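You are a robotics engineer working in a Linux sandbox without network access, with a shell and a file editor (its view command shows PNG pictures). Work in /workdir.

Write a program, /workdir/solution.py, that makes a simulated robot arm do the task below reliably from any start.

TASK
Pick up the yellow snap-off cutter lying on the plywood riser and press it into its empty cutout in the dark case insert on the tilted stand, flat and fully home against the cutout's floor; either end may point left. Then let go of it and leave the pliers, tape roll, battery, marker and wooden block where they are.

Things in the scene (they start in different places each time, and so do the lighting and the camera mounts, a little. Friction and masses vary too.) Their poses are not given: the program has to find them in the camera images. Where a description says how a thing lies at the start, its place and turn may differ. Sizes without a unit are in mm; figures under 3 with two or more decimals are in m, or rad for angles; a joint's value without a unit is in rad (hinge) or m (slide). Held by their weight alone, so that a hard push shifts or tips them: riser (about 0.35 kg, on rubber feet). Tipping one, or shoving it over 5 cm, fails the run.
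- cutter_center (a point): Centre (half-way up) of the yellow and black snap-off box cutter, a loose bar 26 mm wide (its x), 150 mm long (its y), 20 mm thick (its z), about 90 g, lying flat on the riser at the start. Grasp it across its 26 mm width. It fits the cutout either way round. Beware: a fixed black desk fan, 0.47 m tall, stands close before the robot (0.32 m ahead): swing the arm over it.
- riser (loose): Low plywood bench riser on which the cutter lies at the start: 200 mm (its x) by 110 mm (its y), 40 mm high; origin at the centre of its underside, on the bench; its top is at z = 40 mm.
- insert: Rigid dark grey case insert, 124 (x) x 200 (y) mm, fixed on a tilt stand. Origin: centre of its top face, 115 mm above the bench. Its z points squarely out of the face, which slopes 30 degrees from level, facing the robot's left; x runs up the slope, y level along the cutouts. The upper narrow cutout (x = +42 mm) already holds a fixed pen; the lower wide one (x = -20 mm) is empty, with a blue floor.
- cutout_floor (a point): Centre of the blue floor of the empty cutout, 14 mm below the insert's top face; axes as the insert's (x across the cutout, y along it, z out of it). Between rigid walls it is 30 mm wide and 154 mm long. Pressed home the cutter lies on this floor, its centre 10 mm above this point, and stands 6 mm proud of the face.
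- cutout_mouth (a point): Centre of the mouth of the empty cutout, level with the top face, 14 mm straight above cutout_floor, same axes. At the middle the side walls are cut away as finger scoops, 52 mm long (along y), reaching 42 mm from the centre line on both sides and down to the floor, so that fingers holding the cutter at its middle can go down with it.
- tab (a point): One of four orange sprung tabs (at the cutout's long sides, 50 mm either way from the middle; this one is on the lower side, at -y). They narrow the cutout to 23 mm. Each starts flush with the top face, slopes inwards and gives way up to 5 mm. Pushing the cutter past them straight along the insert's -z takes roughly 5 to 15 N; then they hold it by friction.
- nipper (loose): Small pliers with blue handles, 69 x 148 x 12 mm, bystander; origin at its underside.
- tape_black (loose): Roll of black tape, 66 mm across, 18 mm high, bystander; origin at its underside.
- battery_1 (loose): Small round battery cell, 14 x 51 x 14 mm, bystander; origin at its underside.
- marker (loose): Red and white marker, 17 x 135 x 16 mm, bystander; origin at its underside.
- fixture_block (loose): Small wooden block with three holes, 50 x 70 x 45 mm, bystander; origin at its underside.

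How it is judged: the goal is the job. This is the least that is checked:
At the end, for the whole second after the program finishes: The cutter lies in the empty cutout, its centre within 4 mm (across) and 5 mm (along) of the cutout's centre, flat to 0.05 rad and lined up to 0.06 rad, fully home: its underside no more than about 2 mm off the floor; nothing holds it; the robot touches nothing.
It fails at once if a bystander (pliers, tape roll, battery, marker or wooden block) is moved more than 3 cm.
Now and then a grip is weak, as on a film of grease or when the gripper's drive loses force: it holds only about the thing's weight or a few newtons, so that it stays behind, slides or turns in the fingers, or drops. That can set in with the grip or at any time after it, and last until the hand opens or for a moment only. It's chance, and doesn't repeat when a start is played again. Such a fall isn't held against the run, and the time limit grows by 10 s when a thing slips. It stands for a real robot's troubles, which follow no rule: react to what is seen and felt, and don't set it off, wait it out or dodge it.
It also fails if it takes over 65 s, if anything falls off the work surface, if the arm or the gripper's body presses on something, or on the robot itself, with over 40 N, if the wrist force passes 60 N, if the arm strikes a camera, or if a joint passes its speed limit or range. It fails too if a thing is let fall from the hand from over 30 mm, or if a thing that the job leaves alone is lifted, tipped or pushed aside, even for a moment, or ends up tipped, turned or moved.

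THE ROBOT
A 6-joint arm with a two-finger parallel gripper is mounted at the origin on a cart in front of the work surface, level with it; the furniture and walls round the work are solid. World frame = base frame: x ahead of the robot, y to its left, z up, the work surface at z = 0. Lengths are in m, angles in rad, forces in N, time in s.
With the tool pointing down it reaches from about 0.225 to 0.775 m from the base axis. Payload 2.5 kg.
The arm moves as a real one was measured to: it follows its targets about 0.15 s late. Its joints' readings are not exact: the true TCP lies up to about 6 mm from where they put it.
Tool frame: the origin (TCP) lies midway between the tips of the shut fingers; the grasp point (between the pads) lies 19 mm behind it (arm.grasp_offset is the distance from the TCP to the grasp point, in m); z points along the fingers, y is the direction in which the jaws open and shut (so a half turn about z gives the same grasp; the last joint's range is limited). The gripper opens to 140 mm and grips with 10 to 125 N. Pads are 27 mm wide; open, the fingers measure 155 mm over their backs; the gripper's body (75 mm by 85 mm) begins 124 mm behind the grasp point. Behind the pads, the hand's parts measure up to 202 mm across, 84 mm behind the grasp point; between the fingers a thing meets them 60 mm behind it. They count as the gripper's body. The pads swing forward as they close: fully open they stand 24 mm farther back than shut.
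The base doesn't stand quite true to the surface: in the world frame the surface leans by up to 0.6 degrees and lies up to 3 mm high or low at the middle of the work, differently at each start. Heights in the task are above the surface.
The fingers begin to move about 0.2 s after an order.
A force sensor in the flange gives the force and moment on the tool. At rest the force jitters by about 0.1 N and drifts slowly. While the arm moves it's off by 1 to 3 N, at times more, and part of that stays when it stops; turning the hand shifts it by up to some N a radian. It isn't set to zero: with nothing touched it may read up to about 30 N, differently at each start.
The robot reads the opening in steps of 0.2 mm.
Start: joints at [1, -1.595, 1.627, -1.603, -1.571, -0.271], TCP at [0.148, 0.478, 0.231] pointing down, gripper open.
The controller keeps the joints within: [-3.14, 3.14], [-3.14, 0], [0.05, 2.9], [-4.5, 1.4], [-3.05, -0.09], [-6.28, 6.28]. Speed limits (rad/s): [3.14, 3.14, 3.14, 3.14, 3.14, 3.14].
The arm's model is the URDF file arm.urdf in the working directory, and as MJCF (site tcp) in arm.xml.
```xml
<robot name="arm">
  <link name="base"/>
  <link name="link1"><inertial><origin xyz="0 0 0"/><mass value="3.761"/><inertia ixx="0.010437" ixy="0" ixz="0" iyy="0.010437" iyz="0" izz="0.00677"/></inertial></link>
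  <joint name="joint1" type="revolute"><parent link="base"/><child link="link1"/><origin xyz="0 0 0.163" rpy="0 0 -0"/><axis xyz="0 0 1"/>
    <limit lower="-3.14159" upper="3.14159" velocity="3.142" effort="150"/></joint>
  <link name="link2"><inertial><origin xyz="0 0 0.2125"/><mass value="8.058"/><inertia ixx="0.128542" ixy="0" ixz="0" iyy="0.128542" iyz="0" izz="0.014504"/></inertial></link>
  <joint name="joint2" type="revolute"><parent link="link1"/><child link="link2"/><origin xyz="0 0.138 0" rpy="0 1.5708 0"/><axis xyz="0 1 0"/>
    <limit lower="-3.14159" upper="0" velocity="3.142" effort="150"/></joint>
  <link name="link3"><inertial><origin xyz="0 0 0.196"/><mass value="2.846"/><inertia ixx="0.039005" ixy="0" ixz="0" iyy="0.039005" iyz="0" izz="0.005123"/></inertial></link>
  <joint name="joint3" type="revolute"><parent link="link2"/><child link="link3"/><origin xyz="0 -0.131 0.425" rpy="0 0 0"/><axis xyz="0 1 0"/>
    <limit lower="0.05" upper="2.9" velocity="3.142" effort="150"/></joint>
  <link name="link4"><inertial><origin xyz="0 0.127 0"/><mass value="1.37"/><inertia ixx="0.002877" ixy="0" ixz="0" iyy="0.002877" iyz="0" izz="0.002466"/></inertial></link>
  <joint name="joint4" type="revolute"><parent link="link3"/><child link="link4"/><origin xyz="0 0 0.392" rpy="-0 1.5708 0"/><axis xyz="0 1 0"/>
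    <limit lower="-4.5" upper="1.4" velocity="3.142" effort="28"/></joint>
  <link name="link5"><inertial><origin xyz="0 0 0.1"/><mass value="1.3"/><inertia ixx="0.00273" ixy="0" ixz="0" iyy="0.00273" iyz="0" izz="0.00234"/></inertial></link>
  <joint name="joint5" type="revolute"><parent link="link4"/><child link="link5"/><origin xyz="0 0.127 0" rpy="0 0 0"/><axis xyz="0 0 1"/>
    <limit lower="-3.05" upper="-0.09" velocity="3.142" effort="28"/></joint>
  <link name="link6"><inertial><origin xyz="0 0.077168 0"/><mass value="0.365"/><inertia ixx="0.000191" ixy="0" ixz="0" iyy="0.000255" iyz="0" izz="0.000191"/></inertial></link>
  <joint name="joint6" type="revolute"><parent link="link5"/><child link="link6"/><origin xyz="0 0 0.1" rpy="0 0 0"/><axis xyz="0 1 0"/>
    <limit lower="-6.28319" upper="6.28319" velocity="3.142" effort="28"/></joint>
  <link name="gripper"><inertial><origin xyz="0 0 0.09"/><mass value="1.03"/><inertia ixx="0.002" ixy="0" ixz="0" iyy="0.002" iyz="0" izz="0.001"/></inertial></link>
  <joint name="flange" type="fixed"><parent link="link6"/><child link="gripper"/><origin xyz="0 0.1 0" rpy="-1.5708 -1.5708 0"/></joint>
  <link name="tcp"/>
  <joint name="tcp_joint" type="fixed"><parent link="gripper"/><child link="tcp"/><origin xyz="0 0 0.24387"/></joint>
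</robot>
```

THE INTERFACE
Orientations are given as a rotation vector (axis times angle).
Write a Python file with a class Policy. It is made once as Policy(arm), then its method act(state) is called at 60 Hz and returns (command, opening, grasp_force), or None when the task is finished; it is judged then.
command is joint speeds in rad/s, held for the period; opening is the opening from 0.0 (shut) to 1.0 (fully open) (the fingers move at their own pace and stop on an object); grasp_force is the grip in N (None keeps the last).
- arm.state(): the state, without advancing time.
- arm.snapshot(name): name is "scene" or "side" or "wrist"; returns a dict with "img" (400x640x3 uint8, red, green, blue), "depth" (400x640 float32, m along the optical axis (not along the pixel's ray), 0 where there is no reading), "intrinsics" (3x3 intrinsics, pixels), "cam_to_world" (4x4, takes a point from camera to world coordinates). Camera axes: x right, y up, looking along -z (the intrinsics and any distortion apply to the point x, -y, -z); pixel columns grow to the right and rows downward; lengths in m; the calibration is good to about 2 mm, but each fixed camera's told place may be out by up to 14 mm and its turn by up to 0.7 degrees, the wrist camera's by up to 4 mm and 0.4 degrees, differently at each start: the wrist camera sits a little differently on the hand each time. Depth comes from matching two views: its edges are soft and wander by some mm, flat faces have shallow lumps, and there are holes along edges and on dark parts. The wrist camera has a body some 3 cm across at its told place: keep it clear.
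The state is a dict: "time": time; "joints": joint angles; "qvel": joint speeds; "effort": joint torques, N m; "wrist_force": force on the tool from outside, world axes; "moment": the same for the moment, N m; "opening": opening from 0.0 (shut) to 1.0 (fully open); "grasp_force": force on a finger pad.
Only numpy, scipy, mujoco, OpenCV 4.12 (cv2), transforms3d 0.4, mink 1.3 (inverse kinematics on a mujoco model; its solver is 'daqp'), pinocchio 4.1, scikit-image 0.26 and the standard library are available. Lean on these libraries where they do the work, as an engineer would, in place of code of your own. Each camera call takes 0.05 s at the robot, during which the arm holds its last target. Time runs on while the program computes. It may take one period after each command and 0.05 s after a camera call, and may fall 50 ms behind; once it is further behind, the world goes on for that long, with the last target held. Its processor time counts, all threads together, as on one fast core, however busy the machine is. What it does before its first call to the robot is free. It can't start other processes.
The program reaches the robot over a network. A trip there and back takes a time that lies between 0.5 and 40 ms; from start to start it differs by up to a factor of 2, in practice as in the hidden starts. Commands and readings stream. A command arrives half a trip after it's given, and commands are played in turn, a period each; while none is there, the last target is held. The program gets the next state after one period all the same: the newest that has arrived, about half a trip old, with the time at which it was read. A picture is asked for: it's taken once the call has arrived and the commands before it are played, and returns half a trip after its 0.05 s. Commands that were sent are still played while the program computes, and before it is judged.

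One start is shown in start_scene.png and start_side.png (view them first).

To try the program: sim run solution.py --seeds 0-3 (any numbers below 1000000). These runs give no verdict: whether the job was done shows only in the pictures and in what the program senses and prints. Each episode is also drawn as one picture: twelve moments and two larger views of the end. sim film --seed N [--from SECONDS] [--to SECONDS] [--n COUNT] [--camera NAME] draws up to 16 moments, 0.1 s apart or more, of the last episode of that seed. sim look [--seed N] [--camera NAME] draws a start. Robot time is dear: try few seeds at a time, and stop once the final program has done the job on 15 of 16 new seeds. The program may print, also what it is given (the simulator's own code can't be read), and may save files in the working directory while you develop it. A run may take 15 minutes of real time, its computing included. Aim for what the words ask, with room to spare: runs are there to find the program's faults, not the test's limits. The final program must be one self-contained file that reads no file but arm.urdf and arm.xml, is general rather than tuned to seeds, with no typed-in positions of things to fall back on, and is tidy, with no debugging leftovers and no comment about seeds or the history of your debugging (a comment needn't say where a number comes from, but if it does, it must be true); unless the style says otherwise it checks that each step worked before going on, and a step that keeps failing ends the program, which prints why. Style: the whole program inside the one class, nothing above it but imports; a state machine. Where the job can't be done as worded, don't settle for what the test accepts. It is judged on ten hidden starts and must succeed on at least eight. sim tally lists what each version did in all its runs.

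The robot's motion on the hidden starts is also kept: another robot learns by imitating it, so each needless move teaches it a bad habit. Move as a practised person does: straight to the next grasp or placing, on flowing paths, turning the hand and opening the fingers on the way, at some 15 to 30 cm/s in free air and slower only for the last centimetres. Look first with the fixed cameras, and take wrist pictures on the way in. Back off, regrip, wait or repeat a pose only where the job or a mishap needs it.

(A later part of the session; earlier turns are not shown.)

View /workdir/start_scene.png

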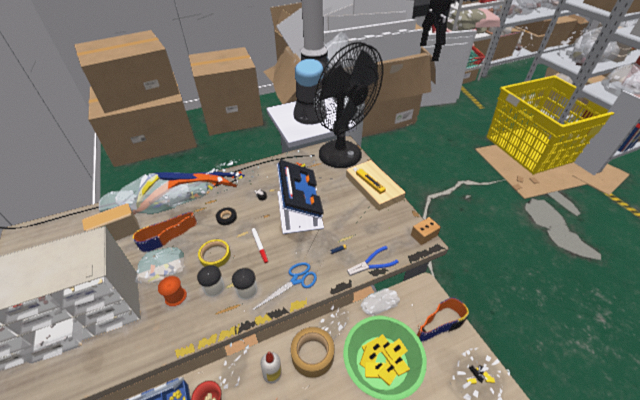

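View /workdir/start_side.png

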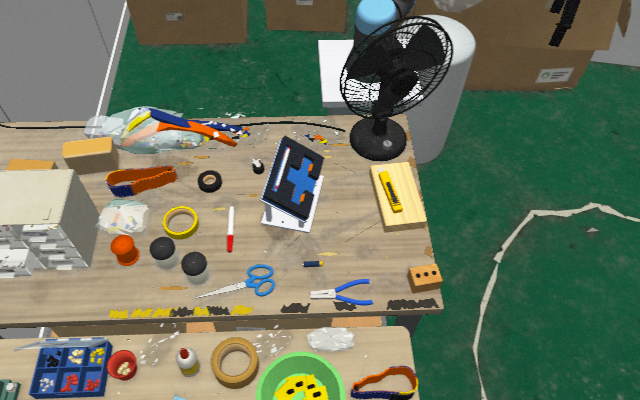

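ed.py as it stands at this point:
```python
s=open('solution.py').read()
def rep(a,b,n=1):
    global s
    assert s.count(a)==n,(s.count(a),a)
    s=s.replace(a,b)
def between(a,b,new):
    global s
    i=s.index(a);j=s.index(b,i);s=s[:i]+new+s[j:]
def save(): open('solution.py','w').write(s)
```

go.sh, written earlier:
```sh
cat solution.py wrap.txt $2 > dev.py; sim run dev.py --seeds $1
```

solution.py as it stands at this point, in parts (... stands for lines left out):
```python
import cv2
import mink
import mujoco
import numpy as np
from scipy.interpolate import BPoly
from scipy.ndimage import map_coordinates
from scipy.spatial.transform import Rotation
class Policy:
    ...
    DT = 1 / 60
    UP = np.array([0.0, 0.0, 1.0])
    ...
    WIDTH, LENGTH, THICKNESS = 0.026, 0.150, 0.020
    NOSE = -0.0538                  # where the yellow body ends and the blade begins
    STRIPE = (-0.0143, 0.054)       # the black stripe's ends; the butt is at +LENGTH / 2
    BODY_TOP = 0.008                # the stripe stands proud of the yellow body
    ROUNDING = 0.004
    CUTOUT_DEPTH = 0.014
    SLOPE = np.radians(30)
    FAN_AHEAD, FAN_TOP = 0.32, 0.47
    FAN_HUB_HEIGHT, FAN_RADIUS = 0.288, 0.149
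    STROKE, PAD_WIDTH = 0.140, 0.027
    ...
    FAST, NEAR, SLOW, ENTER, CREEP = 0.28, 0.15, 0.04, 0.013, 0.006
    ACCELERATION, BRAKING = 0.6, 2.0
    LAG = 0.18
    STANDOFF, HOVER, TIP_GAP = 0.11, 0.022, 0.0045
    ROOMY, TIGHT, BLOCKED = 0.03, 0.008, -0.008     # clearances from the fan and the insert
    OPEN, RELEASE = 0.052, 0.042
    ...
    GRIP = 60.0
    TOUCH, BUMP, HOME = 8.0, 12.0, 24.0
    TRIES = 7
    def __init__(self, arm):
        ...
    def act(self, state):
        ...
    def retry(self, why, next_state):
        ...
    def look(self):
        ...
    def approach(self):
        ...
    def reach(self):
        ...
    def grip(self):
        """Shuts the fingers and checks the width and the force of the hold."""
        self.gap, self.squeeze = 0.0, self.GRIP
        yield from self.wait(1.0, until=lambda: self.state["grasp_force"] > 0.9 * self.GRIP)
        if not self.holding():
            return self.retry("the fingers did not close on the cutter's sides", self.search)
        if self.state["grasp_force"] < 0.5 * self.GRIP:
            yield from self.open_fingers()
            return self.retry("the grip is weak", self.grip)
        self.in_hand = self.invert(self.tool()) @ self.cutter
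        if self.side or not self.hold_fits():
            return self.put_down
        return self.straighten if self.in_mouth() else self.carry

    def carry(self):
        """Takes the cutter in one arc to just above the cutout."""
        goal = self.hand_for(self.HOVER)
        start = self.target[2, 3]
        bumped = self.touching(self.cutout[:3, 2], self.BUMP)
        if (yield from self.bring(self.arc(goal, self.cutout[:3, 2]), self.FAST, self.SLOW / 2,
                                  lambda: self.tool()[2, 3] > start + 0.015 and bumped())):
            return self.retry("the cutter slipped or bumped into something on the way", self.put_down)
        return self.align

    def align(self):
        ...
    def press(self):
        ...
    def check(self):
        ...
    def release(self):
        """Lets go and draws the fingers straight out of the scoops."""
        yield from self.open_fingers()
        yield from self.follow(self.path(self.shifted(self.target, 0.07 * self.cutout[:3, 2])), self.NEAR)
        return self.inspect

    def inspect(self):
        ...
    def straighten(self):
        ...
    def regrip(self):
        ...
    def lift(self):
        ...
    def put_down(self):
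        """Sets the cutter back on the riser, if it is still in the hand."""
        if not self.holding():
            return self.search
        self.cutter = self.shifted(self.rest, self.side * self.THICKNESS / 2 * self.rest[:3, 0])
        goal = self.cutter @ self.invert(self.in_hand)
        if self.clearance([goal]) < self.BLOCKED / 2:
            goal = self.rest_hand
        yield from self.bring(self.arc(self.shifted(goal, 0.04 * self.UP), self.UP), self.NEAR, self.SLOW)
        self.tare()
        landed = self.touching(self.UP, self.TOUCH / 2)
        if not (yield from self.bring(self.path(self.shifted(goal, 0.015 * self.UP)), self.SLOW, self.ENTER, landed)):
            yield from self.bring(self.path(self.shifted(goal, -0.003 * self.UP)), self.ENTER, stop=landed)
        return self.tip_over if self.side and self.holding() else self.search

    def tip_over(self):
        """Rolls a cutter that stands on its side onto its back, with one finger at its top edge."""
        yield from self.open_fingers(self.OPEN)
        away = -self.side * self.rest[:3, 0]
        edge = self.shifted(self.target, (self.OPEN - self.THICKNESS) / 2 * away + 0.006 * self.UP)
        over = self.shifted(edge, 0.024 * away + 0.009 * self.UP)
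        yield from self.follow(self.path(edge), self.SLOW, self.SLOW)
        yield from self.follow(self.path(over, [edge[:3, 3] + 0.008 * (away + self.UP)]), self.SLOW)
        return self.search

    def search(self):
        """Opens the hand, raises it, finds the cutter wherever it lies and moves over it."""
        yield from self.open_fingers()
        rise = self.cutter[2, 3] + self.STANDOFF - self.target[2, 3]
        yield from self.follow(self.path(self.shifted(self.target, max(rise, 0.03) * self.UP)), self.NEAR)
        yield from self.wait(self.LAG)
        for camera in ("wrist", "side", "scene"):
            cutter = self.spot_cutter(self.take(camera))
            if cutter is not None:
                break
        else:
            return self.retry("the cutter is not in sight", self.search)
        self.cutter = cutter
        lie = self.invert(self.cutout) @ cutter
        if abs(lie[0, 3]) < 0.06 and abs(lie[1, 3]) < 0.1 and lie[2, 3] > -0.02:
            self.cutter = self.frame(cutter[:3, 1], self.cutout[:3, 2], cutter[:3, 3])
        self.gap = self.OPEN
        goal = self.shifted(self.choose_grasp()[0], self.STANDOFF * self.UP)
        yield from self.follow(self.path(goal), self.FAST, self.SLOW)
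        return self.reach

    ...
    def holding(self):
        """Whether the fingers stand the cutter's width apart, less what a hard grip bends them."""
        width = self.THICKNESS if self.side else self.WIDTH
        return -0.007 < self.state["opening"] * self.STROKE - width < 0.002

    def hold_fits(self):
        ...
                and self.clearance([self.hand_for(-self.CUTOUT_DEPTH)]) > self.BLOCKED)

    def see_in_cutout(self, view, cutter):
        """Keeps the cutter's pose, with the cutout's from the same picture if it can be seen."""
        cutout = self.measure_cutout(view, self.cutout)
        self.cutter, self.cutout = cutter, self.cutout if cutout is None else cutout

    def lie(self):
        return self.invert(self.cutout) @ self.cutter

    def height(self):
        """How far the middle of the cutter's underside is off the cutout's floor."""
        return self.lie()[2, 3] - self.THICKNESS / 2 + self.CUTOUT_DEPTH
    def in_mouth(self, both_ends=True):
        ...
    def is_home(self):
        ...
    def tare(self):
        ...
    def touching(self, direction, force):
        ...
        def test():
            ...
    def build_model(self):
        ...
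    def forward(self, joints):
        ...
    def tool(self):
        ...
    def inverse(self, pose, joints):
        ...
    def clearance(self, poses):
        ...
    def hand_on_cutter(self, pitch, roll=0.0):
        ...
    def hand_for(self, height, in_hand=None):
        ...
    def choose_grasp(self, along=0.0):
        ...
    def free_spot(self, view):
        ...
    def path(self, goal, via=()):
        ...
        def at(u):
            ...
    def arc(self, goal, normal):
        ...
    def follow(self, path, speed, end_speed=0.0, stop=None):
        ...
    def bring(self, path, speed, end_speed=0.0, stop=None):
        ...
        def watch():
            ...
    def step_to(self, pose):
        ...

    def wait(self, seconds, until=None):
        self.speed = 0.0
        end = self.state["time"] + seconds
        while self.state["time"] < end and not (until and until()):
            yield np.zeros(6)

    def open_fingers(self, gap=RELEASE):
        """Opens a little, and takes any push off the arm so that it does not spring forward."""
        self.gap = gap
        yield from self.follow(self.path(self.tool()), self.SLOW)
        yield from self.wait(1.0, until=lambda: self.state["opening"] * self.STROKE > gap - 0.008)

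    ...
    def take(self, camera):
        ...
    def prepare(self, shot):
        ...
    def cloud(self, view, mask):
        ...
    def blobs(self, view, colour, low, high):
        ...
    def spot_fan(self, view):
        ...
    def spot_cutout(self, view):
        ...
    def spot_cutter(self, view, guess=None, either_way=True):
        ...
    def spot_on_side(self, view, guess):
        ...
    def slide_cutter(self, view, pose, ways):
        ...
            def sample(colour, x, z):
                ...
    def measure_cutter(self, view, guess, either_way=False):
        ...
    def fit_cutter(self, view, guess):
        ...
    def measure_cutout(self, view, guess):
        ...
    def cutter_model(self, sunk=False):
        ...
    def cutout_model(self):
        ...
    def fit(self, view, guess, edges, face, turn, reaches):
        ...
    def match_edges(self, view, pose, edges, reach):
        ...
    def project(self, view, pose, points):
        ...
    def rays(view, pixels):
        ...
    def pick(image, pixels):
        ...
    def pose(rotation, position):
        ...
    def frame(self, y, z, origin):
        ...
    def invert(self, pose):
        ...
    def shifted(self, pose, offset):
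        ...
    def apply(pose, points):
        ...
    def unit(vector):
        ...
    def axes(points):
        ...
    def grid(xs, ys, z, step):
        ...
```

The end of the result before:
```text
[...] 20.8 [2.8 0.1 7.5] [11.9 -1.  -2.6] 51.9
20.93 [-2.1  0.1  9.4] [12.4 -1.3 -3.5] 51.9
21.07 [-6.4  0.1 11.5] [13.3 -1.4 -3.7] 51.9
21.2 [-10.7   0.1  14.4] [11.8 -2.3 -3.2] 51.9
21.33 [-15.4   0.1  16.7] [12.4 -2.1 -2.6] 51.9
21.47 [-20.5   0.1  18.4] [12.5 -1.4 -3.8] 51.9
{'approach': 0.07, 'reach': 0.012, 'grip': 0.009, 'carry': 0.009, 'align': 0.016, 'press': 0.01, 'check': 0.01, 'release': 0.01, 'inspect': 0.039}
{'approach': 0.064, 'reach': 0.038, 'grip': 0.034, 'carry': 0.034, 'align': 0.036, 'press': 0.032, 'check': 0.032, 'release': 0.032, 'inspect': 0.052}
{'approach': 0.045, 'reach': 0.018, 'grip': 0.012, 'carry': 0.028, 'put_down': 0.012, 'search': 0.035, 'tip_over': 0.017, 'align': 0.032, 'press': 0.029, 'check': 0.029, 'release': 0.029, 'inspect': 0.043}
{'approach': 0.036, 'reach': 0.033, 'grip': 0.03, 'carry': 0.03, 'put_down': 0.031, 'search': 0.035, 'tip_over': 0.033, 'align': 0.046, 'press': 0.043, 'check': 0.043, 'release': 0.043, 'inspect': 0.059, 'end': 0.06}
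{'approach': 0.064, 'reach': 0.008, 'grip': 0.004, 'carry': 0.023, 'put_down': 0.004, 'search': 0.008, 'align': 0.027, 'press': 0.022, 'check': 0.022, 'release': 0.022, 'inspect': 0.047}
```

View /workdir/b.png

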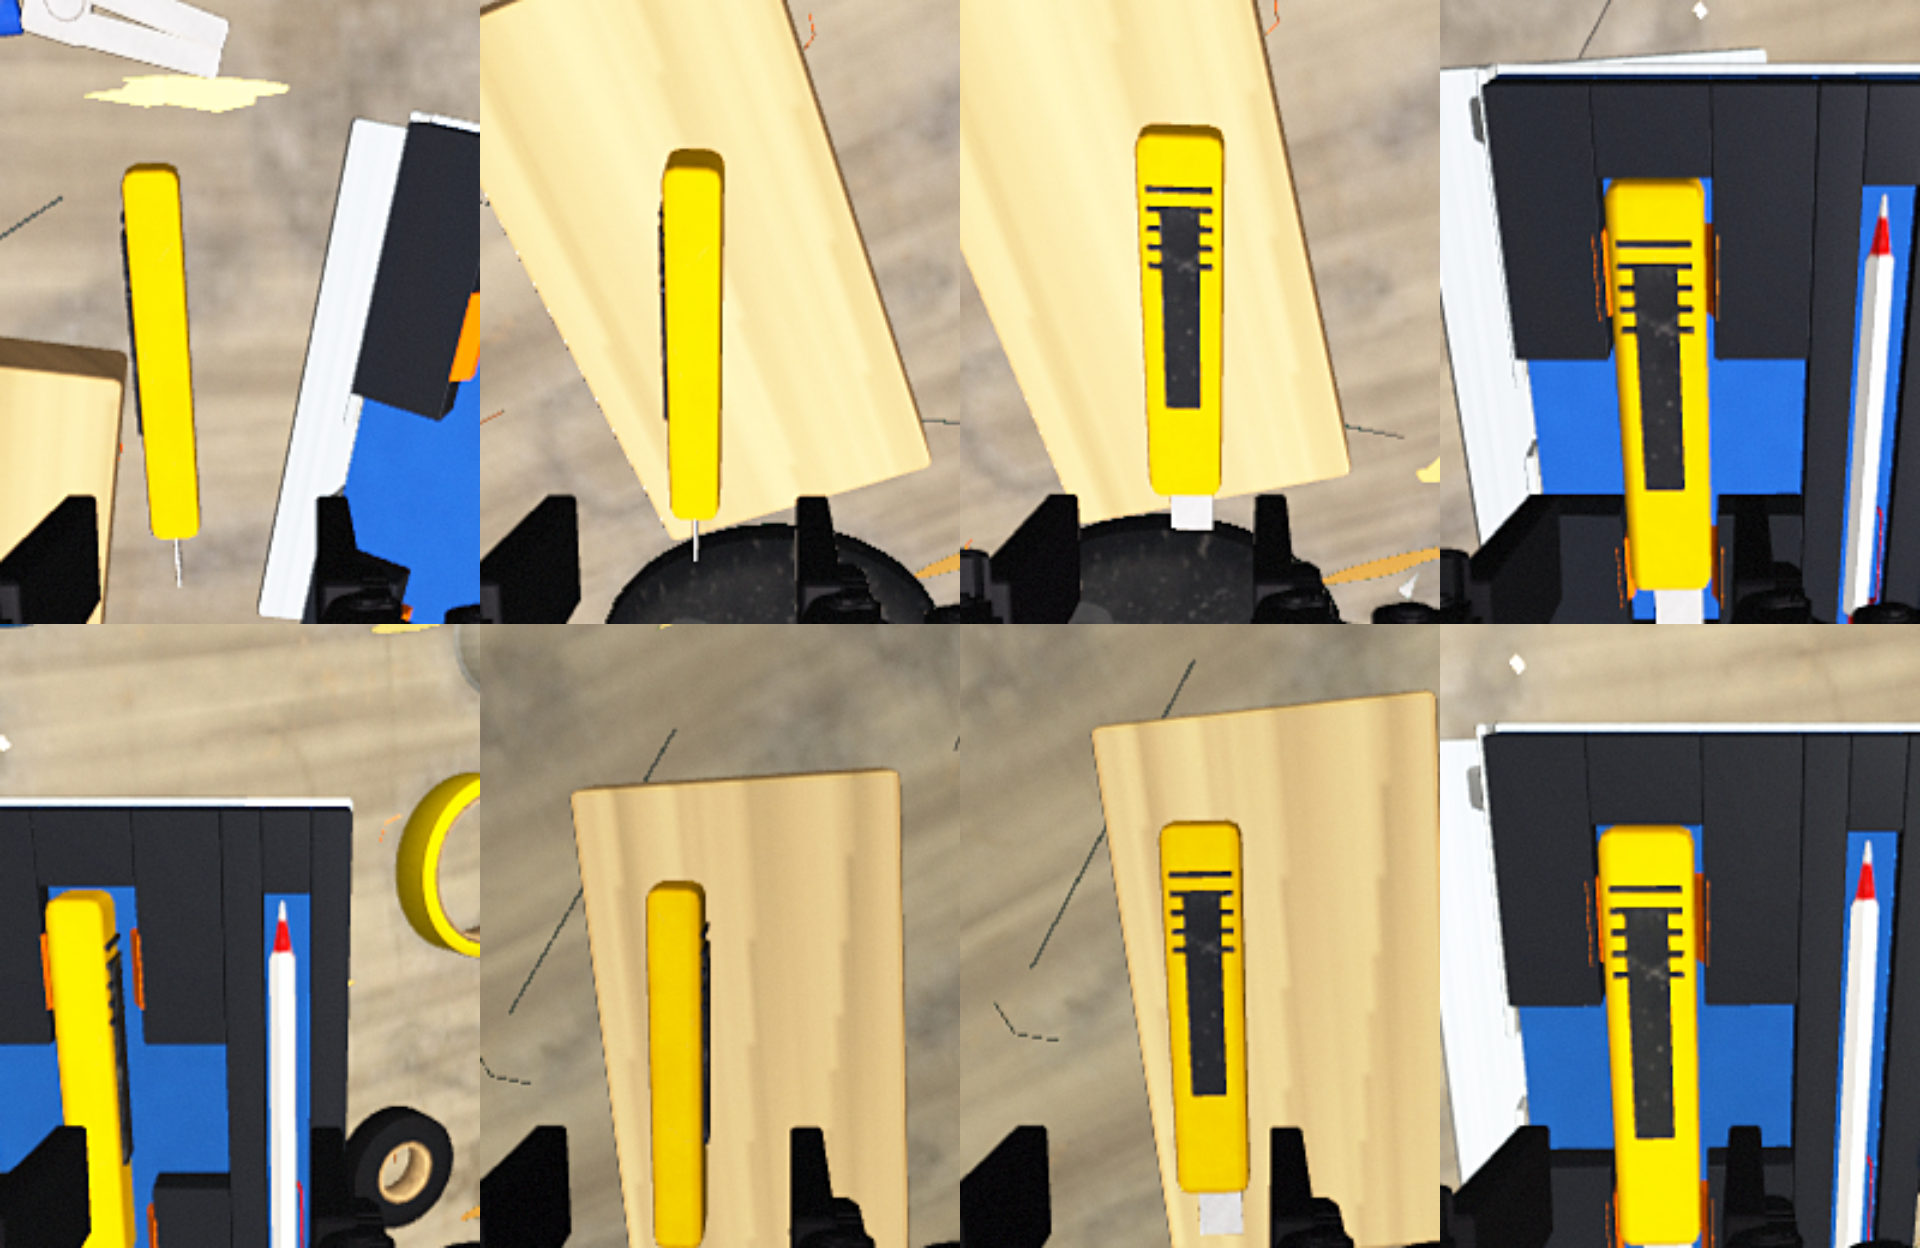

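```bash
cd /workdir; python - <<'E'
from ed import *
rep('''        if self.side or not self.hold_fits():
            return self.put_down
''','''        if self.side:
            return self.retry("the cutter lies on its side", self.put_down)
        if not self.hold_fits():
            return self.retry("this hold does not fit the cutout", self.put_down)
''')
between("        edge = self.shifted(self.target, (self.OPEN","        return self.search\n\n    def search",'''        off_middle = self.invert(self.in_hand)[1, 3] * self.rest[:3, 1]
        edge = self.shifted(self.target, (self.OPEN - self.THICKNESS) / 2 * away - off_middle + 0.002 * self.UP)
        over = self.shifted(edge, 0.028 * away + 0.009 * self.UP)
        yield from self.follow(self.path(edge), self.SLOW, self.SLOW)
        yield from self.follow(self.path(over, [edge[:3, 3] + 0.008 * (away + self.UP)]), self.SLOW)
''')
between("        yield from self.bring(self.arc(self.shifted(goal, 0.04","        return self.tip_over",'''        above, near, beyond = (self.shifted(goal, height * self.UP) for height in (0.03, 0.015, -0.003))
        yield from self.back_off()
        yield from self.bring(self.arc(above, self.UP), self.NEAR, self.SLOW)
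        self.tare()
        landed = self.touching(self.UP, self.TOUCH)
        if not (yield from self.bring(self.path(near), self.SLOW, self.ENTER, landed)):
            yield from self.bring(self.path(beyond), self.ENTER, stop=self.touching(self.UP, self.TOUCH / 2))
''')
rep('''        goal = self.hand_for(self.HOVER)
        start =''','''        yield from self.back_off()
        goal = self.hand_for(self.HOVER)
        start =''')
rep('''        yield from self.open_fingers()
        rise =''','''        yield from self.open_fingers()
        yield from self.back_off()
        rise =''')
rep('''        lie = self.invert(self.cutout) @ cutter
        if abs(lie[0, 3]) < 0.06 and abs(lie[1, 3]) < 0.1 and lie[2, 3] > -0.02:
''','''        if self.over_insert(cutter):
''')
rep("    def lie(self)",'''    def over_insert(self, pose):
        x, y, z = self.apply(self.invert(self.cutout), pose[:3, 3])
        return -0.05 < x < 0.09 and abs(y) < 0.1 and z > -0.02

    def lie(self)''')
rep("    def open_fingers",'''    def back_off(self):
        """Draws the hand squarely away from the insert's face if it is at it."""
        rise = self.HOVER + self.TIP_GAP - (self.invert(self.cutout) @ self.target)[2, 3]
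        if self.over_insert(self.target) and rise > 0:
            yield from self.follow(self.path(self.shifted(self.target, rise * self.cutout[:3, 2])), self.NEAR, self.SLOW)

    def open_fingers''')
rep('self.state["opening"] * self.STROKE - width','self.state["opening"] * self.STROKE - width')
rep("the fingers stand the cutter's width apart","the fingers stand the cutter's size apart")
save()
E
sed -i "s/FAULT={.*/FAULT={'13690':('carry',1.0,28),'93302':('carry',1.15,28),'91383':('press',-1,26.7)}/" inj.txt
cat >> inj.txt <<'E'
    def spot_on_side(s,v,g):
        a,b=super().spot_on_side(v,g)
        return a,(-b if s.tag=='13690' else b)
E
sh go.sh 4,5,17 inj.txt | grep -v -e printed
```

```text
seed 4: ran (14.61 s)
  peaks (forces smoothed over 0.04 s; joint_speed as a share of its limit): {'wrist_N': 31.12, 'joint_speed': 0.23}
    tag 91383
      0.00 approach;  3.28 reach;  4.65 grip;  4.98 carry;  6.35 align;  7.45 press;  9.12 check;9.2 s: the cutter did not go home with the fingers.
      9.22 regrip;  10.20 grip;  10.50 straighten;  10.75 press;  11.97 check;  12.07 release;  13.07 inspect;Done: the cutter is home.
      13.25 end;
    fan [ 0.359 -0.001  0.288] lie mm [-0.5 -0.1] h 0.3 roll/pitch/yaw [-0.3 -0.4 -0.1] hand [-14.  -0.] minGrip 0
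seed 5: ran (25.14 s)
  peaks (forces smoothed over 0.04 s; joint_speed as a share of its limit): {'wrist_N': 28.23, 'joint_speed': 0.32}
    tag 13690
      0.00 approach;  3.45 reach;  4.80 grip;  5.13 carry;6.5 s: the cutter has shifted in the fingers.
      6.50 put_down;  6.88 search;  8.75 reach;  10.15 grip;10.5 s: the cutter lies on its side.
      10.48 put_down;  12.85 tip_over;  15.07 search;  16.88 reach;  18.31 grip;  18.61 carry;  20.06 align;  21.21 press;  22.49 check;  22.61 release;  23.61 inspect;Done: the cutter is home.
      23.79 end;
    fan [ 0.357 -0.007  0.288] lie mm [-0.4  0.4] h 0.5 roll/pitch/yaw [ 0.9 -0.1 -0.3] hand [-21.   2.] minGrip 0
seed 17: ran (24.72 s)
  peaks (forces smoothed over 0.04 s; joint_speed as a share of its limit): {'wrist_N': 29.7, 'joint_speed': 0.23}
    tag 93302
      0.00 approach;  3.48 reach;  4.80 grip;  5.13 carry;6.6 s: the cutter has shifted in the fingers.
      6.60 put_down;  7.02 search;  8.63 reach;  10.02 grip;10.3 s: the cutter lies on its side.
      10.35 put_down;  13.67 tip_over;  15.20 search;  16.72 reach;  18.07 grip;  18.37 carry;  19.78 align;  20.91 press;  22.09 check;  22.19 release;  23.19 inspect;Done: the cutter is home.
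      23.38 end;
    fan [ 0.362 -0.005  0.288] lie mm [-0.6  0.1] h 0.1 roll/pitch/yaw [-1.5  0.  -0. ] hand [-11.   1.] minGrip 0
seed 4 drawn, picture: /workdir/pics/film_40_4.png
seed 5 drawn, picture: /workdir/pics/film_40_5.png
seed 17 drawn, picture: /workdir/pics/film_40_17.png
3 run
```

View /workdir/pics/film_40_5.png

View /workdir/pics/film_40_17.png

```bash
cd /workdir; sed -n 1,400p solution.py
```

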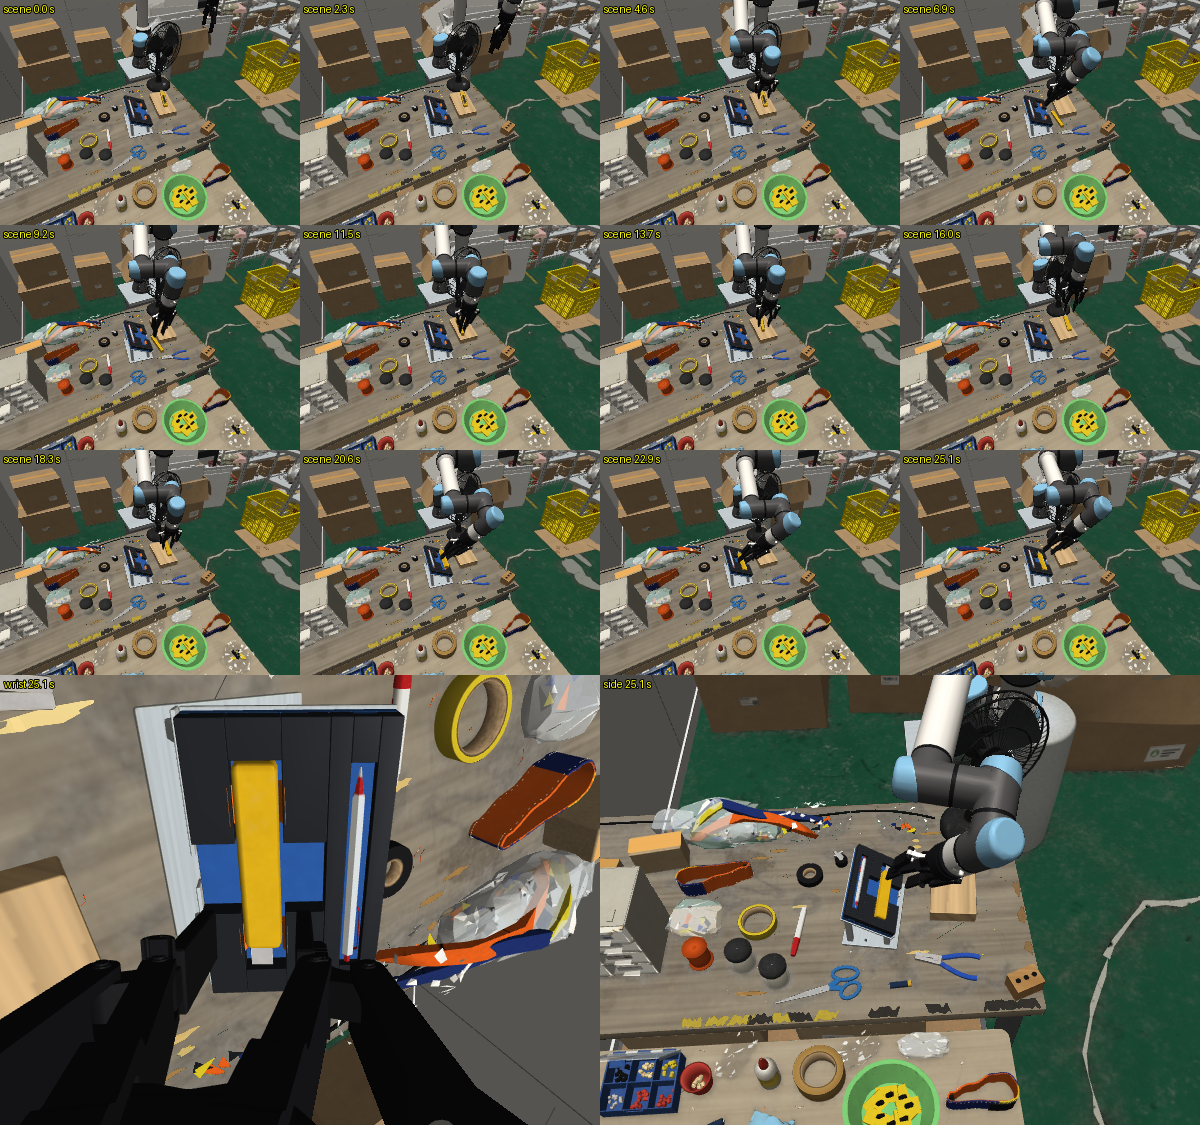

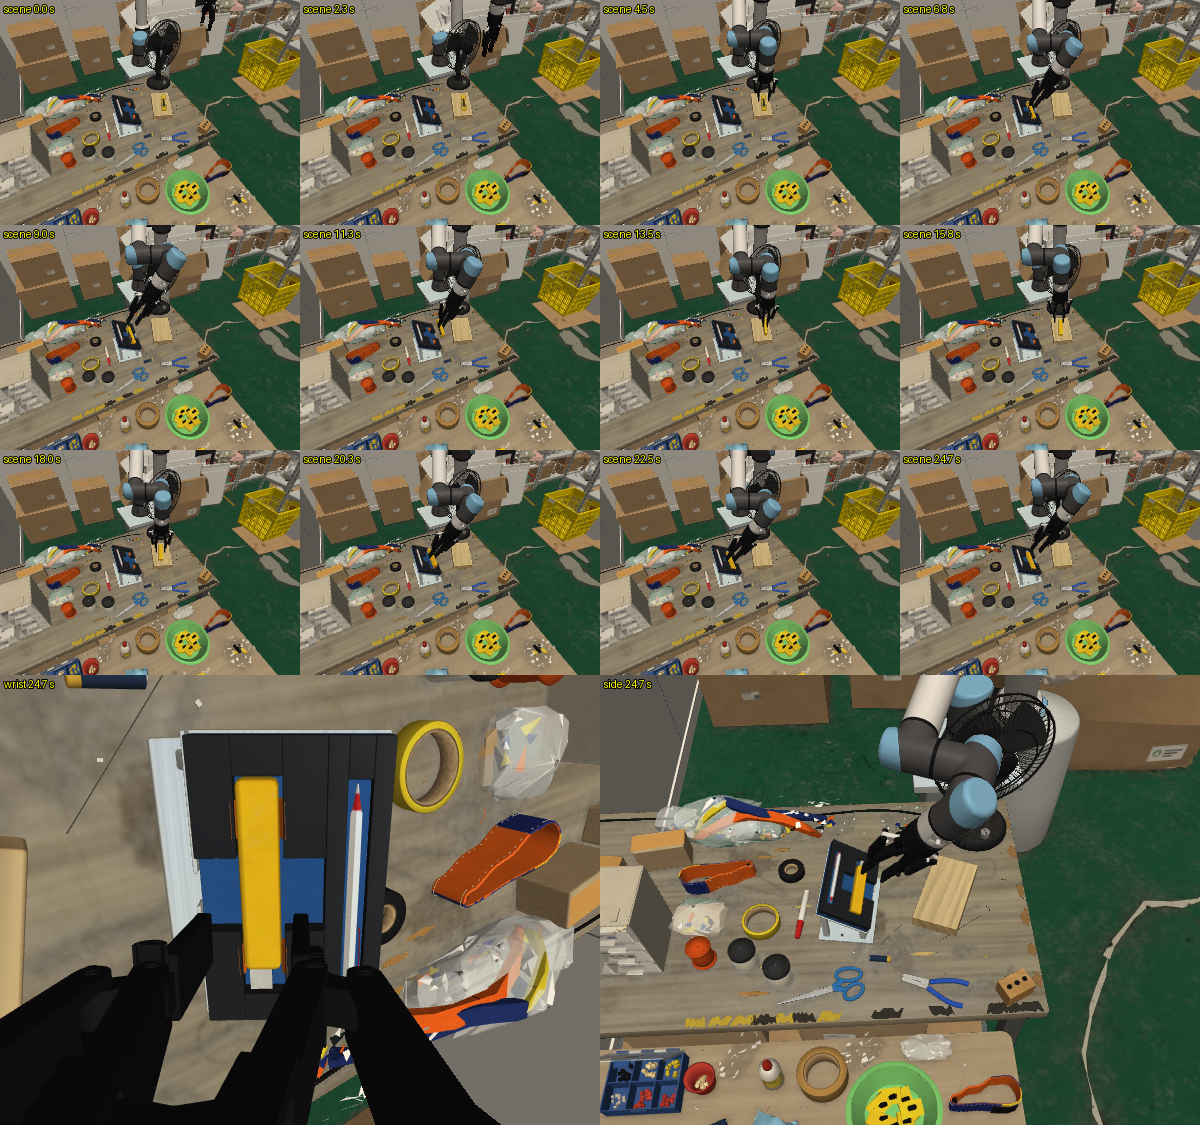

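```text
import cv2
import mink
import mujoco
import numpy as np
from scipy.interpolate import BPoly
from scipy.ndimage import map_coordinates
from scipy.spatial.transform import Rotation


class Policy:
    """Picks the cutter off the riser and presses it into its cutout.

    Each state is a generator that yields one command a period and returns the next state:

        look -> approach -> reach -> grip -> carry -> align -> press -> check -> release -> inspect

    A failed check leads to `straighten`, `regrip`, `lift`, `put_down`, `tip_over` or `search`,
    which rejoin that line; too many failed checks end the program.

    Poses are 4x4 matrices. The cutout's frame is at its mouth and the cutter's at its centre;
    in both, x runs across, y along and away from the robot, and z out of the top face.
    The hand leans along the cutter, which keeps the wrist and forearm off the fan.
    """

    DT = 1 / 60
    UP = np.array([0.0, 0.0, 1.0])

    # Sizes, m.
    WIDTH, LENGTH, THICKNESS = 0.026, 0.150, 0.020
    NOSE = -0.0538                  # where the yellow body ends and the blade begins
    STRIPE = (-0.0143, 0.054)       # the black stripe's ends; the butt is at +LENGTH / 2
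    BODY_TOP = 0.008                # the stripe stands proud of the yellow body
    ROUNDING = 0.004
    CUTOUT_DEPTH = 0.014
    SLOPE = np.radians(30)
    FAN_AHEAD, FAN_TOP = 0.32, 0.47
    FAN_HUB_HEIGHT, FAN_RADIUS = 0.288, 0.149
    STROKE, PAD_WIDTH = 0.140, 0.027

    # Motion: m, m/s, m/s^2, s.
    FAST, NEAR, SLOW, ENTER, CREEP = 0.28, 0.15, 0.04, 0.013, 0.006
    ACCELERATION, BRAKING = 0.6, 2.0
    LAG = 0.18
    STANDOFF, HOVER, TIP_GAP = 0.11, 0.022, 0.0045
    ROOMY, TIGHT, BLOCKED = 0.03, 0.008, -0.008     # clearances from the fan and the insert
    OPEN, RELEASE = 0.052, 0.042

    # Forces, N.
    GRIP = 60.0
    TOUCH, BUMP, HOME = 8.0, 12.0, 24.0

    TRIES = 7

    def __init__(self, arm):
        self.arm = arm
        self.build_model()
        self.state = self.joints = self.target = self.zero = None
        self.speed = 0.0
        self.gap, self.squeeze = self.STROKE, self.GRIP
        self.cutter = self.cutout = self.fan = self.mount = None
        self.in_hand = None             # the cutter's pose in the tool frame
        self.rest = self.rest_hand = None   # the cutter's and the tool's pose at the pick off the riser
        self.butt = 1                   # which way along its y the cutter's butt points
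        self.stripe_up = True
        self.side = 0                   # if it lies on its side, which way along its x the stripe faces
        self.failures = 0
        self.running = self.look()

    def act(self, state):
        self.state = state
        if self.joints is None:
            self.joints = np.array(state["joints"])
            self.target = self.forward(self.joints)
        while self.running is not None:
            try:
                return next(self.running), self.gap / self.STROKE, self.squeeze
            except StopIteration as finished:
                self.running = finished.value() if finished.value else None
        return None

    def retry(self, why, next_state):
        """Counts a failed check and names the state that mends it, or gives up."""
        self.failures += 1
        if self.failures > self.TRIES:
            print(f"Giving up: {why}.")
            return None
        print(f"{self.state['time']:.1f} s: {why}.")
        return next_state

    # ------------------------------------------------------------------ states

    def look(self):
        """Finds cutter, cutout and fan roughly with a fixed camera."""
        self.mount = self.invert(self.target) @ self.arm.snapshot("wrist")["cam_to_world"]
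        for camera in ("side", "scene"):
            view = self.take(camera)
            self.cutter = self.spot_cutter(view)
            self.cutout = self.spot_cutout(view)
            self.fan = self.spot_fan(view)
            if all(pose is not None for pose in (self.cutter, self.cutout, self.fan)):
                return self.approach
        yield from self.wait(0.1)
        return self.retry("the cutter, the cutout or the fan is not in sight", self.look)

    def approach(self):
        """Swings round the fan to just above the cutter, on the lowest arc that clears it."""
        goal = self.shifted(self.choose_grasp()[0], self.STANDOFF * self.UP)
        start, end = self.target[:3, 3], goal[:3, 3]
        middle = (start + end) / 2
        outward = self.unit(middle * [1, 1, 0])
        span = np.linalg.norm(end - start)
        best, best_room = None, -np.inf
        for bulge in (0.0, 0.05, 0.10, 0.15, 0.20):
            via = [middle + bulge * outward + (start[2] - middle[2] + bulge / 2) * self.UP,
                   end + (0.1 * span + bulge / 2) * self.UP]
            path = self.path(goal, via)
            room = self.clearance([path(u) for u in np.linspace(0.05, 1, 20)])
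            if room > best_room:
                best, best_room = path, room
            if room > 1.5 * self.ROOMY:
                break
        if best_room < 0:
            print("Giving up: there is no clear way to the cutter.")
            return None
        self.gap = self.OPEN
        yield from self.follow(best, self.FAST, self.SLOW)
        return self.reach

    def reach(self):
        """Measures the cutter with the wrist camera and brings the fingers down round it."""
        view = self.take("wrist")
        first_time = self.rest is None
        cutter, self.side = self.measure_cutter(view, self.cutter, either_way=True), 0
        if cutter is None and not first_time:
            cutter, self.side = self.spot_on_side(view, self.cutter)
        if cutter is None:
            return self.retry("the wrist camera does not find the cutter", self.search)
        if first_time:
            # The fixed camera's error is much the same for everything it saw.
            error = cutter[:3, 3] - self.cutter[:3, 3]
            self.cutout, self.fan = self.shifted(self.cutout, error), self.shifted(self.fan, error * [1, 1, 0])
            self.cutter = self.rest = self.frame(self.unit(cutter[:3, 1] * [1, 1, 0]), self.UP, cutter[:3, 3])
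            self.gap = self.OPEN
        else:
            self.cutter, self.gap = cutter, self.RELEASE
        grasp, room = self.choose_grasp(0.0 if first_time else self.free_spot(view))
        if room < self.BLOCKED:
            print("Giving up: the fan or the insert is in the way of every grasp.")
            return None
        if first_time:
            self.rest_hand = grasp
        normal = self.cutter[:3, 2]
        self.tare()
        above = self.shifted(grasp, 0.022 * normal)
        if (yield from self.follow(self.path(above, [above[:3, 3] + 0.03 * normal]), self.NEAR, self.SLOW,
                                   stop=self.touching(normal, self.BUMP))):
            return self.retry("the hand bumped into something", self.search)
        if (yield from self.follow(self.path(grasp), self.SLOW, stop=self.touching(normal, self.TOUCH))):
            yield from self.follow(self.path(self.shifted(self.tool(), 0.002 * normal)), self.SLOW)
            if (self.target[:3, 3] - grasp[:3, 3]) @ normal > 0.008:
                return self.retry("the fingers landed on something", self.search)
        return self.grip

    def grip(self):
        """Shuts the fingers and checks the width and the force of the hold."""
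        self.gap, self.squeeze = 0.0, self.GRIP
        yield from self.wait(1.0, until=lambda: self.state["grasp_force"] > 0.9 * self.GRIP)
        if not self.holding():
            return self.retry("the fingers did not close on the cutter's sides", self.search)
        if self.state["grasp_force"] < 0.5 * self.GRIP:
            yield from self.open_fingers()
            return self.retry("the grip is weak", self.grip)
        self.in_hand = self.invert(self.tool()) @ self.cutter
        if self.side:
            return self.retry("the cutter lies on its side", self.put_down)
        if not self.hold_fits():
            return self.retry("this hold does not fit the cutout", self.put_down)
        return self.straighten if self.in_mouth() else self.carry

    def carry(self):
        """Takes the cutter in one arc to just above the cutout."""
        yield from self.back_off()
        goal = self.hand_for(self.HOVER)
        start = self.target[2, 3]
        bumped = self.touching(self.cutout[:3, 2], self.BUMP)
        if (yield from self.bring(self.arc(goal, self.cutout[:3, 2]), self.FAST, self.SLOW / 2,
                                  lambda: self.tool()[2, 3] > start + 0.015 and bumped())):
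            return self.retry("the cutter slipped or bumped into something on the way", self.put_down)
        return self.align

    def align(self):
        """Measures cutter and cutout in one picture, so that the camera's errors cancel, and enters."""
        view = self.take("wrist")
        cutter = self.measure_cutter(view, view["tool"] @ self.in_hand)
        cutout = self.measure_cutout(view, self.cutout)
        if cutout is None:
            yield from self.wait(self.LAG)
            return self.retry("the cutout is not seen clearly", self.align)
        self.cutout = cutout
        if cutter is not None:
            self.in_hand = self.invert(view["tool"]) @ cutter
        if cutter is None or not self.hold_fits():
            return self.retry("the cutter has shifted in the fingers", self.put_down)
        normal = cutout[:3, 2]
        self.tare()
        mouth = self.hand_for(0.003)
        blocked = self.touching(normal, self.TOUCH)
        if ((yield from self.bring(self.path(mouth, [mouth[:3, 3] + 0.01 * normal]), self.SLOW, self.ENTER, blocked))
                or (yield from self.bring(self.path(self.hand_for(-0.004)), self.ENTER, self.ENTER, blocked))):
            if self.holding():
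                return self.retry("the cutter caught on the rim", self.lift)
            return self.retry("the cutter slipped out of the fingers", self.search)
        return self.press

    def press(self):
        """Pushes the cutter past the tabs until the floor pushes back."""
        normal = self.cutout[:3, 2]
        nearly, beyond = (self.hand_for(height - self.CUTOUT_DEPTH) for height in (0.001, -0.006))
        yield from self.bring(self.path(nearly), self.ENTER, self.CREEP, self.touching(normal, self.BUMP))
        yield from self.bring(self.path(beyond), self.CREEP, stop=self.touching(normal, self.HOME))
        return self.check

    def check(self):
        """Looks whether the cutter went home with the fingers, before they let go."""
        yield from self.wait(0.1)
        view = self.take("wrist")
        cutter = self.measure_cutter(view, view["tool"] @ self.in_hand)
        if cutter is None:
            return self.retry("the cutter is not in the cutout", self.put_down)
        self.see_in_cutout(view, cutter)
        if self.is_home():
            return self.release
        if not self.in_mouth(both_ends=False):
            return self.retry("the cutter is not in the cutout", self.put_down)
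        before, self.in_hand = self.in_hand, self.invert(view["tool"]) @ cutter
        slip = self.invert(before) @ self.in_hand
        if self.holding() and abs(slip[2, 0]) > 0.04 and abs(slip[2, 3]) < 0.002 and self.hold_fits():
            return self.retry("the cutter has rolled in the fingers", self.straighten)
        return self.retry("the cutter did not go home with the fingers", self.regrip)

    def release(self):
        """Lets go and draws the fingers straight out of the scoops."""
        yield from self.open_fingers()
        yield from self.follow(self.path(self.shifted(self.target, 0.07 * self.cutout[:3, 2])), self.NEAR)
        return self.inspect

    def inspect(self):
        """Checks that the cutter has stayed home."""
        yield from self.wait(self.LAG)
        view = self.take("wrist")
        cutter = self.measure_cutter(view, self.cutter)
        if cutter is None:
            return self.retry("the cutter is not in the cutout", self.search)
        self.see_in_cutout(view, cutter)
        if not self.is_home():
            return self.retry("the cutter did not stay home", self.reach)
        print("Done: the cutter is home.")
        return None

    def straighten(self):
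        """Turns the cutter flat between the cutout's walls, just off the floor."""
        height = max((self.invert(self.cutout) @ self.tool() @ self.in_hand)[2, 3] - self.THICKNESS / 2,
                     0.003 - self.CUTOUT_DEPTH)
        yield from self.bring(self.path(self.hand_for(height)), self.SLOW)
        yield from self.wait(self.LAG)
        return self.press

    def regrip(self):
        """Takes a fresh hold on a cutter that rests in the mouth of the cutout."""
        yield from self.open_fingers()
        yield from self.follow(self.path(self.choose_grasp()[0]), self.SLOW)
        self.tare()
        return self.grip

    def lift(self):
        """Backs the cutter off the rim for another look."""
        yield from self.follow(self.path(self.hand_for(self.HOVER)), self.NEAR)
        yield from self.wait(self.LAG)
        return self.align

    def put_down(self):
        """Sets the cutter back on the riser, if it is still in the hand."""
        if not self.holding():
            return self.search
        self.cutter = self.shifted(self.rest, self.side * self.THICKNESS / 2 * self.rest[:3, 0])
        goal = self.cutter @ self.invert(self.in_hand)
        if self.clearance([goal]) < self.BLOCKED / 2:
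            goal = self.rest_hand
        above, near, beyond = (self.shifted(goal, height * self.UP) for height in (0.03, 0.015, -0.003))
        yield from self.back_off()
        yield from self.bring(self.arc(above, self.UP), self.NEAR, self.SLOW)
        self.tare()
        landed = self.touching(self.UP, self.TOUCH)
        if not (yield from self.bring(self.path(near), self.SLOW, self.ENTER, landed)):
            yield from self.bring(self.path(beyond), self.ENTER, stop=self.touching(self.UP, self.TOUCH / 2))
        return self.tip_over if self.side and self.holding() else self.search

    def tip_over(self):
        """Rolls a cutter that stands on its side onto its back, with one finger at its top edge."""
        yield from self.open_fingers(self.OPEN)
        away = -self.side * self.rest[:3, 0]
        off_middle = self.invert(self.in_hand)[1, 3] * self.rest[:3, 1]
        edge = self.shifted(self.target, (self.OPEN - self.THICKNESS) / 2 * away - off_middle + 0.002 * self.UP)
        over = self.shifted(edge, 0.028 * away + 0.009 * self.UP)
        yield from self.follow(self.path(edge), self.SLOW, self.SLOW)
        yield from self.follow(self.path(over, [edge[:3, 3] + 0.008 * (away + self.UP)]), self.SLOW)
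        return self.search

    def search(self):
        """Opens the hand, raises it, finds the cutter wherever it lies and moves over it."""
        yield from self.open_fingers()
        yield from self.back_off()
        rise = self.cutter[2, 3] + self.STANDOFF - self.target[2, 3]
        yield from self.follow(self.path(self.shifted(self.target, max(rise, 0.03) * self.UP)), self.NEAR)
        yield from self.wait(self.LAG)
        for camera in ("wrist", "side", "scene"):
            cutter = self.spot_cutter(self.take(camera))
            if cutter is not None:
                break
        else:
            return self.retry("the cutter is not in sight", self.search)
        self.cutter = cutter
        if self.over_insert(cutter):
            self.cutter = self.frame(cutter[:3, 1], self.cutout[:3, 2], cutter[:3, 3])
        self.gap = self.OPEN
        goal = self.shifted(self.choose_grasp()[0], self.STANDOFF * self.UP)
        yield from self.follow(self.path(goal), self.FAST, self.SLOW)
        return self.reach

    # ------------------------------------------------------------------ checks

    def holding(self):
        """Whether the fingers stand the cutter's size apart, less what a hard grip bends them."""
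        width = self.THICKNESS if self.side else self.WIDTH
        return -0.007 < self.state["opening"] * self.STROKE - width < 0.002

    def hold_fits(self):
        """Whether the fingers, as they hold the cutter, go into the scoops and stay off the floor."""
        hand = self.invert(self.in_hand)
        tip = hand[2, 3] + (self.THICKNESS - abs(hand[2, 0]) * self.PAD_WIDTH - abs(hand[2, 1]) * self.WIDTH) / 2
        return (abs(hand[1, 3]) < 0.008 and -0.002 < tip < self.BODY_TOP + self.THICKNESS / 2
                and self.clearance([self.hand_for(-self.CUTOUT_DEPTH)]) > self.BLOCKED)

    def see_in_cutout(self, view, cutter):
        """Keeps the cutter's pose, with the cutout's from the same picture if it can be seen."""
        cutout = self.measure_cutout(view, self.cutout)
        self.cutter, self.cutout = cutter, self.cutout if cutout is None else cutout

    def over_insert(self, pose):
        x, y, z = self.apply(self.invert(self.cutout), pose[:3, 3])
        return -0.05 < x < 0.09 and abs(y) < 0.1 and z > -0.02

    def lie(self):
        return self.invert(self.cutout) @ self.cutter

    def height(self):
        """How far the middle of the cutter's underside is off the cutout's floor."""
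        return self.lie()[2, 3] - self.THICKNESS / 2 + self.CUTOUT_DEPTH

    def in_mouth(self, both_ends=True):
        """Whether the cutter lies between the cutout's walls, home or not."""
        lie = self.lie()
        tilt = abs(lie[2, 1]) * self.LENGTH / 2
        end = self.height() + (tilt if both_ends else -tilt)
        return abs(lie[0, 3]) < 0.004 and abs(lie[1, 3]) < 0.005 and abs(lie[0, 1]) < 0.05 and end < self.CUTOUT_DEPTH - 0.001

    def is_home(self):
        lie = self.lie()
        return self.in_mouth() and self.height() < 0.0012 and abs(lie[2, 1]) < 0.02 and abs(lie[2, 0]) < 0.045

    def tare(self):
        """Takes the present wrist force as zero; for when the hand touches nothing."""
        self.zero = np.array(self.state["wrist_force"])

    def touching(self, direction, force):
        """A test for a push of `force` on the hand along `direction`, or a harder one from anywhere."""
        def test():
            push = self.state["wrist_force"] - self.zero
            return push @ direction > force or np.linalg.norm(push) > force + self.TOUCH
        return test

    # ------------------------------------------------------------------ planning

    def build_model(self):
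        """The arm with rough solids round its links, and the fan and insert as obstacles."""
        spec = mujoco.MjSpec.from_file("arm.xml")
        kind = mujoco.mjtGeom
        links = [spec.body(body).add_geom(type=kind.mjGEOM_CAPSULE, fromto=ends, size=[radius, 0, 0])
                 for body, ends, radius in (
                     ("link2", [0, 0, 0, 0, 0, 0.4], 0.05),
                     ("link3", [0, 0.02, 0, 0, 0.14, 0], 0.055),
                     ("link3", [0, 0, 0, 0, 0, 0.392], 0.038),
                     ("link4", [0, -0.02, 0, 0, 0.12, 0], 0.04),
                     ("link5", [0, 0, -0.01, 0, 0, 0.11], 0.04),
                     ("link6", [0, -0.02, 0, 0, 0.1, 0], 0.04),
                     ("gripper", [0, 0, 0, 0, 0, 0.09], 0.045),
                     ("gripper", [0.07, -0.03, 0.02, 0.07, 0.03, 0.02], 0.02),
                     ("gripper", [0, -0.055, 0.145, 0, 0.055, 0.145], 0.025))]
        fingers = spec.body("gripper").add_geom(type=kind.mjGEOM_BOX, pos=[0, 0, 0.207], size=[0.0135, 0.034, 0.035])
        fan = spec.worldbody.add_body(mocap=True)
```

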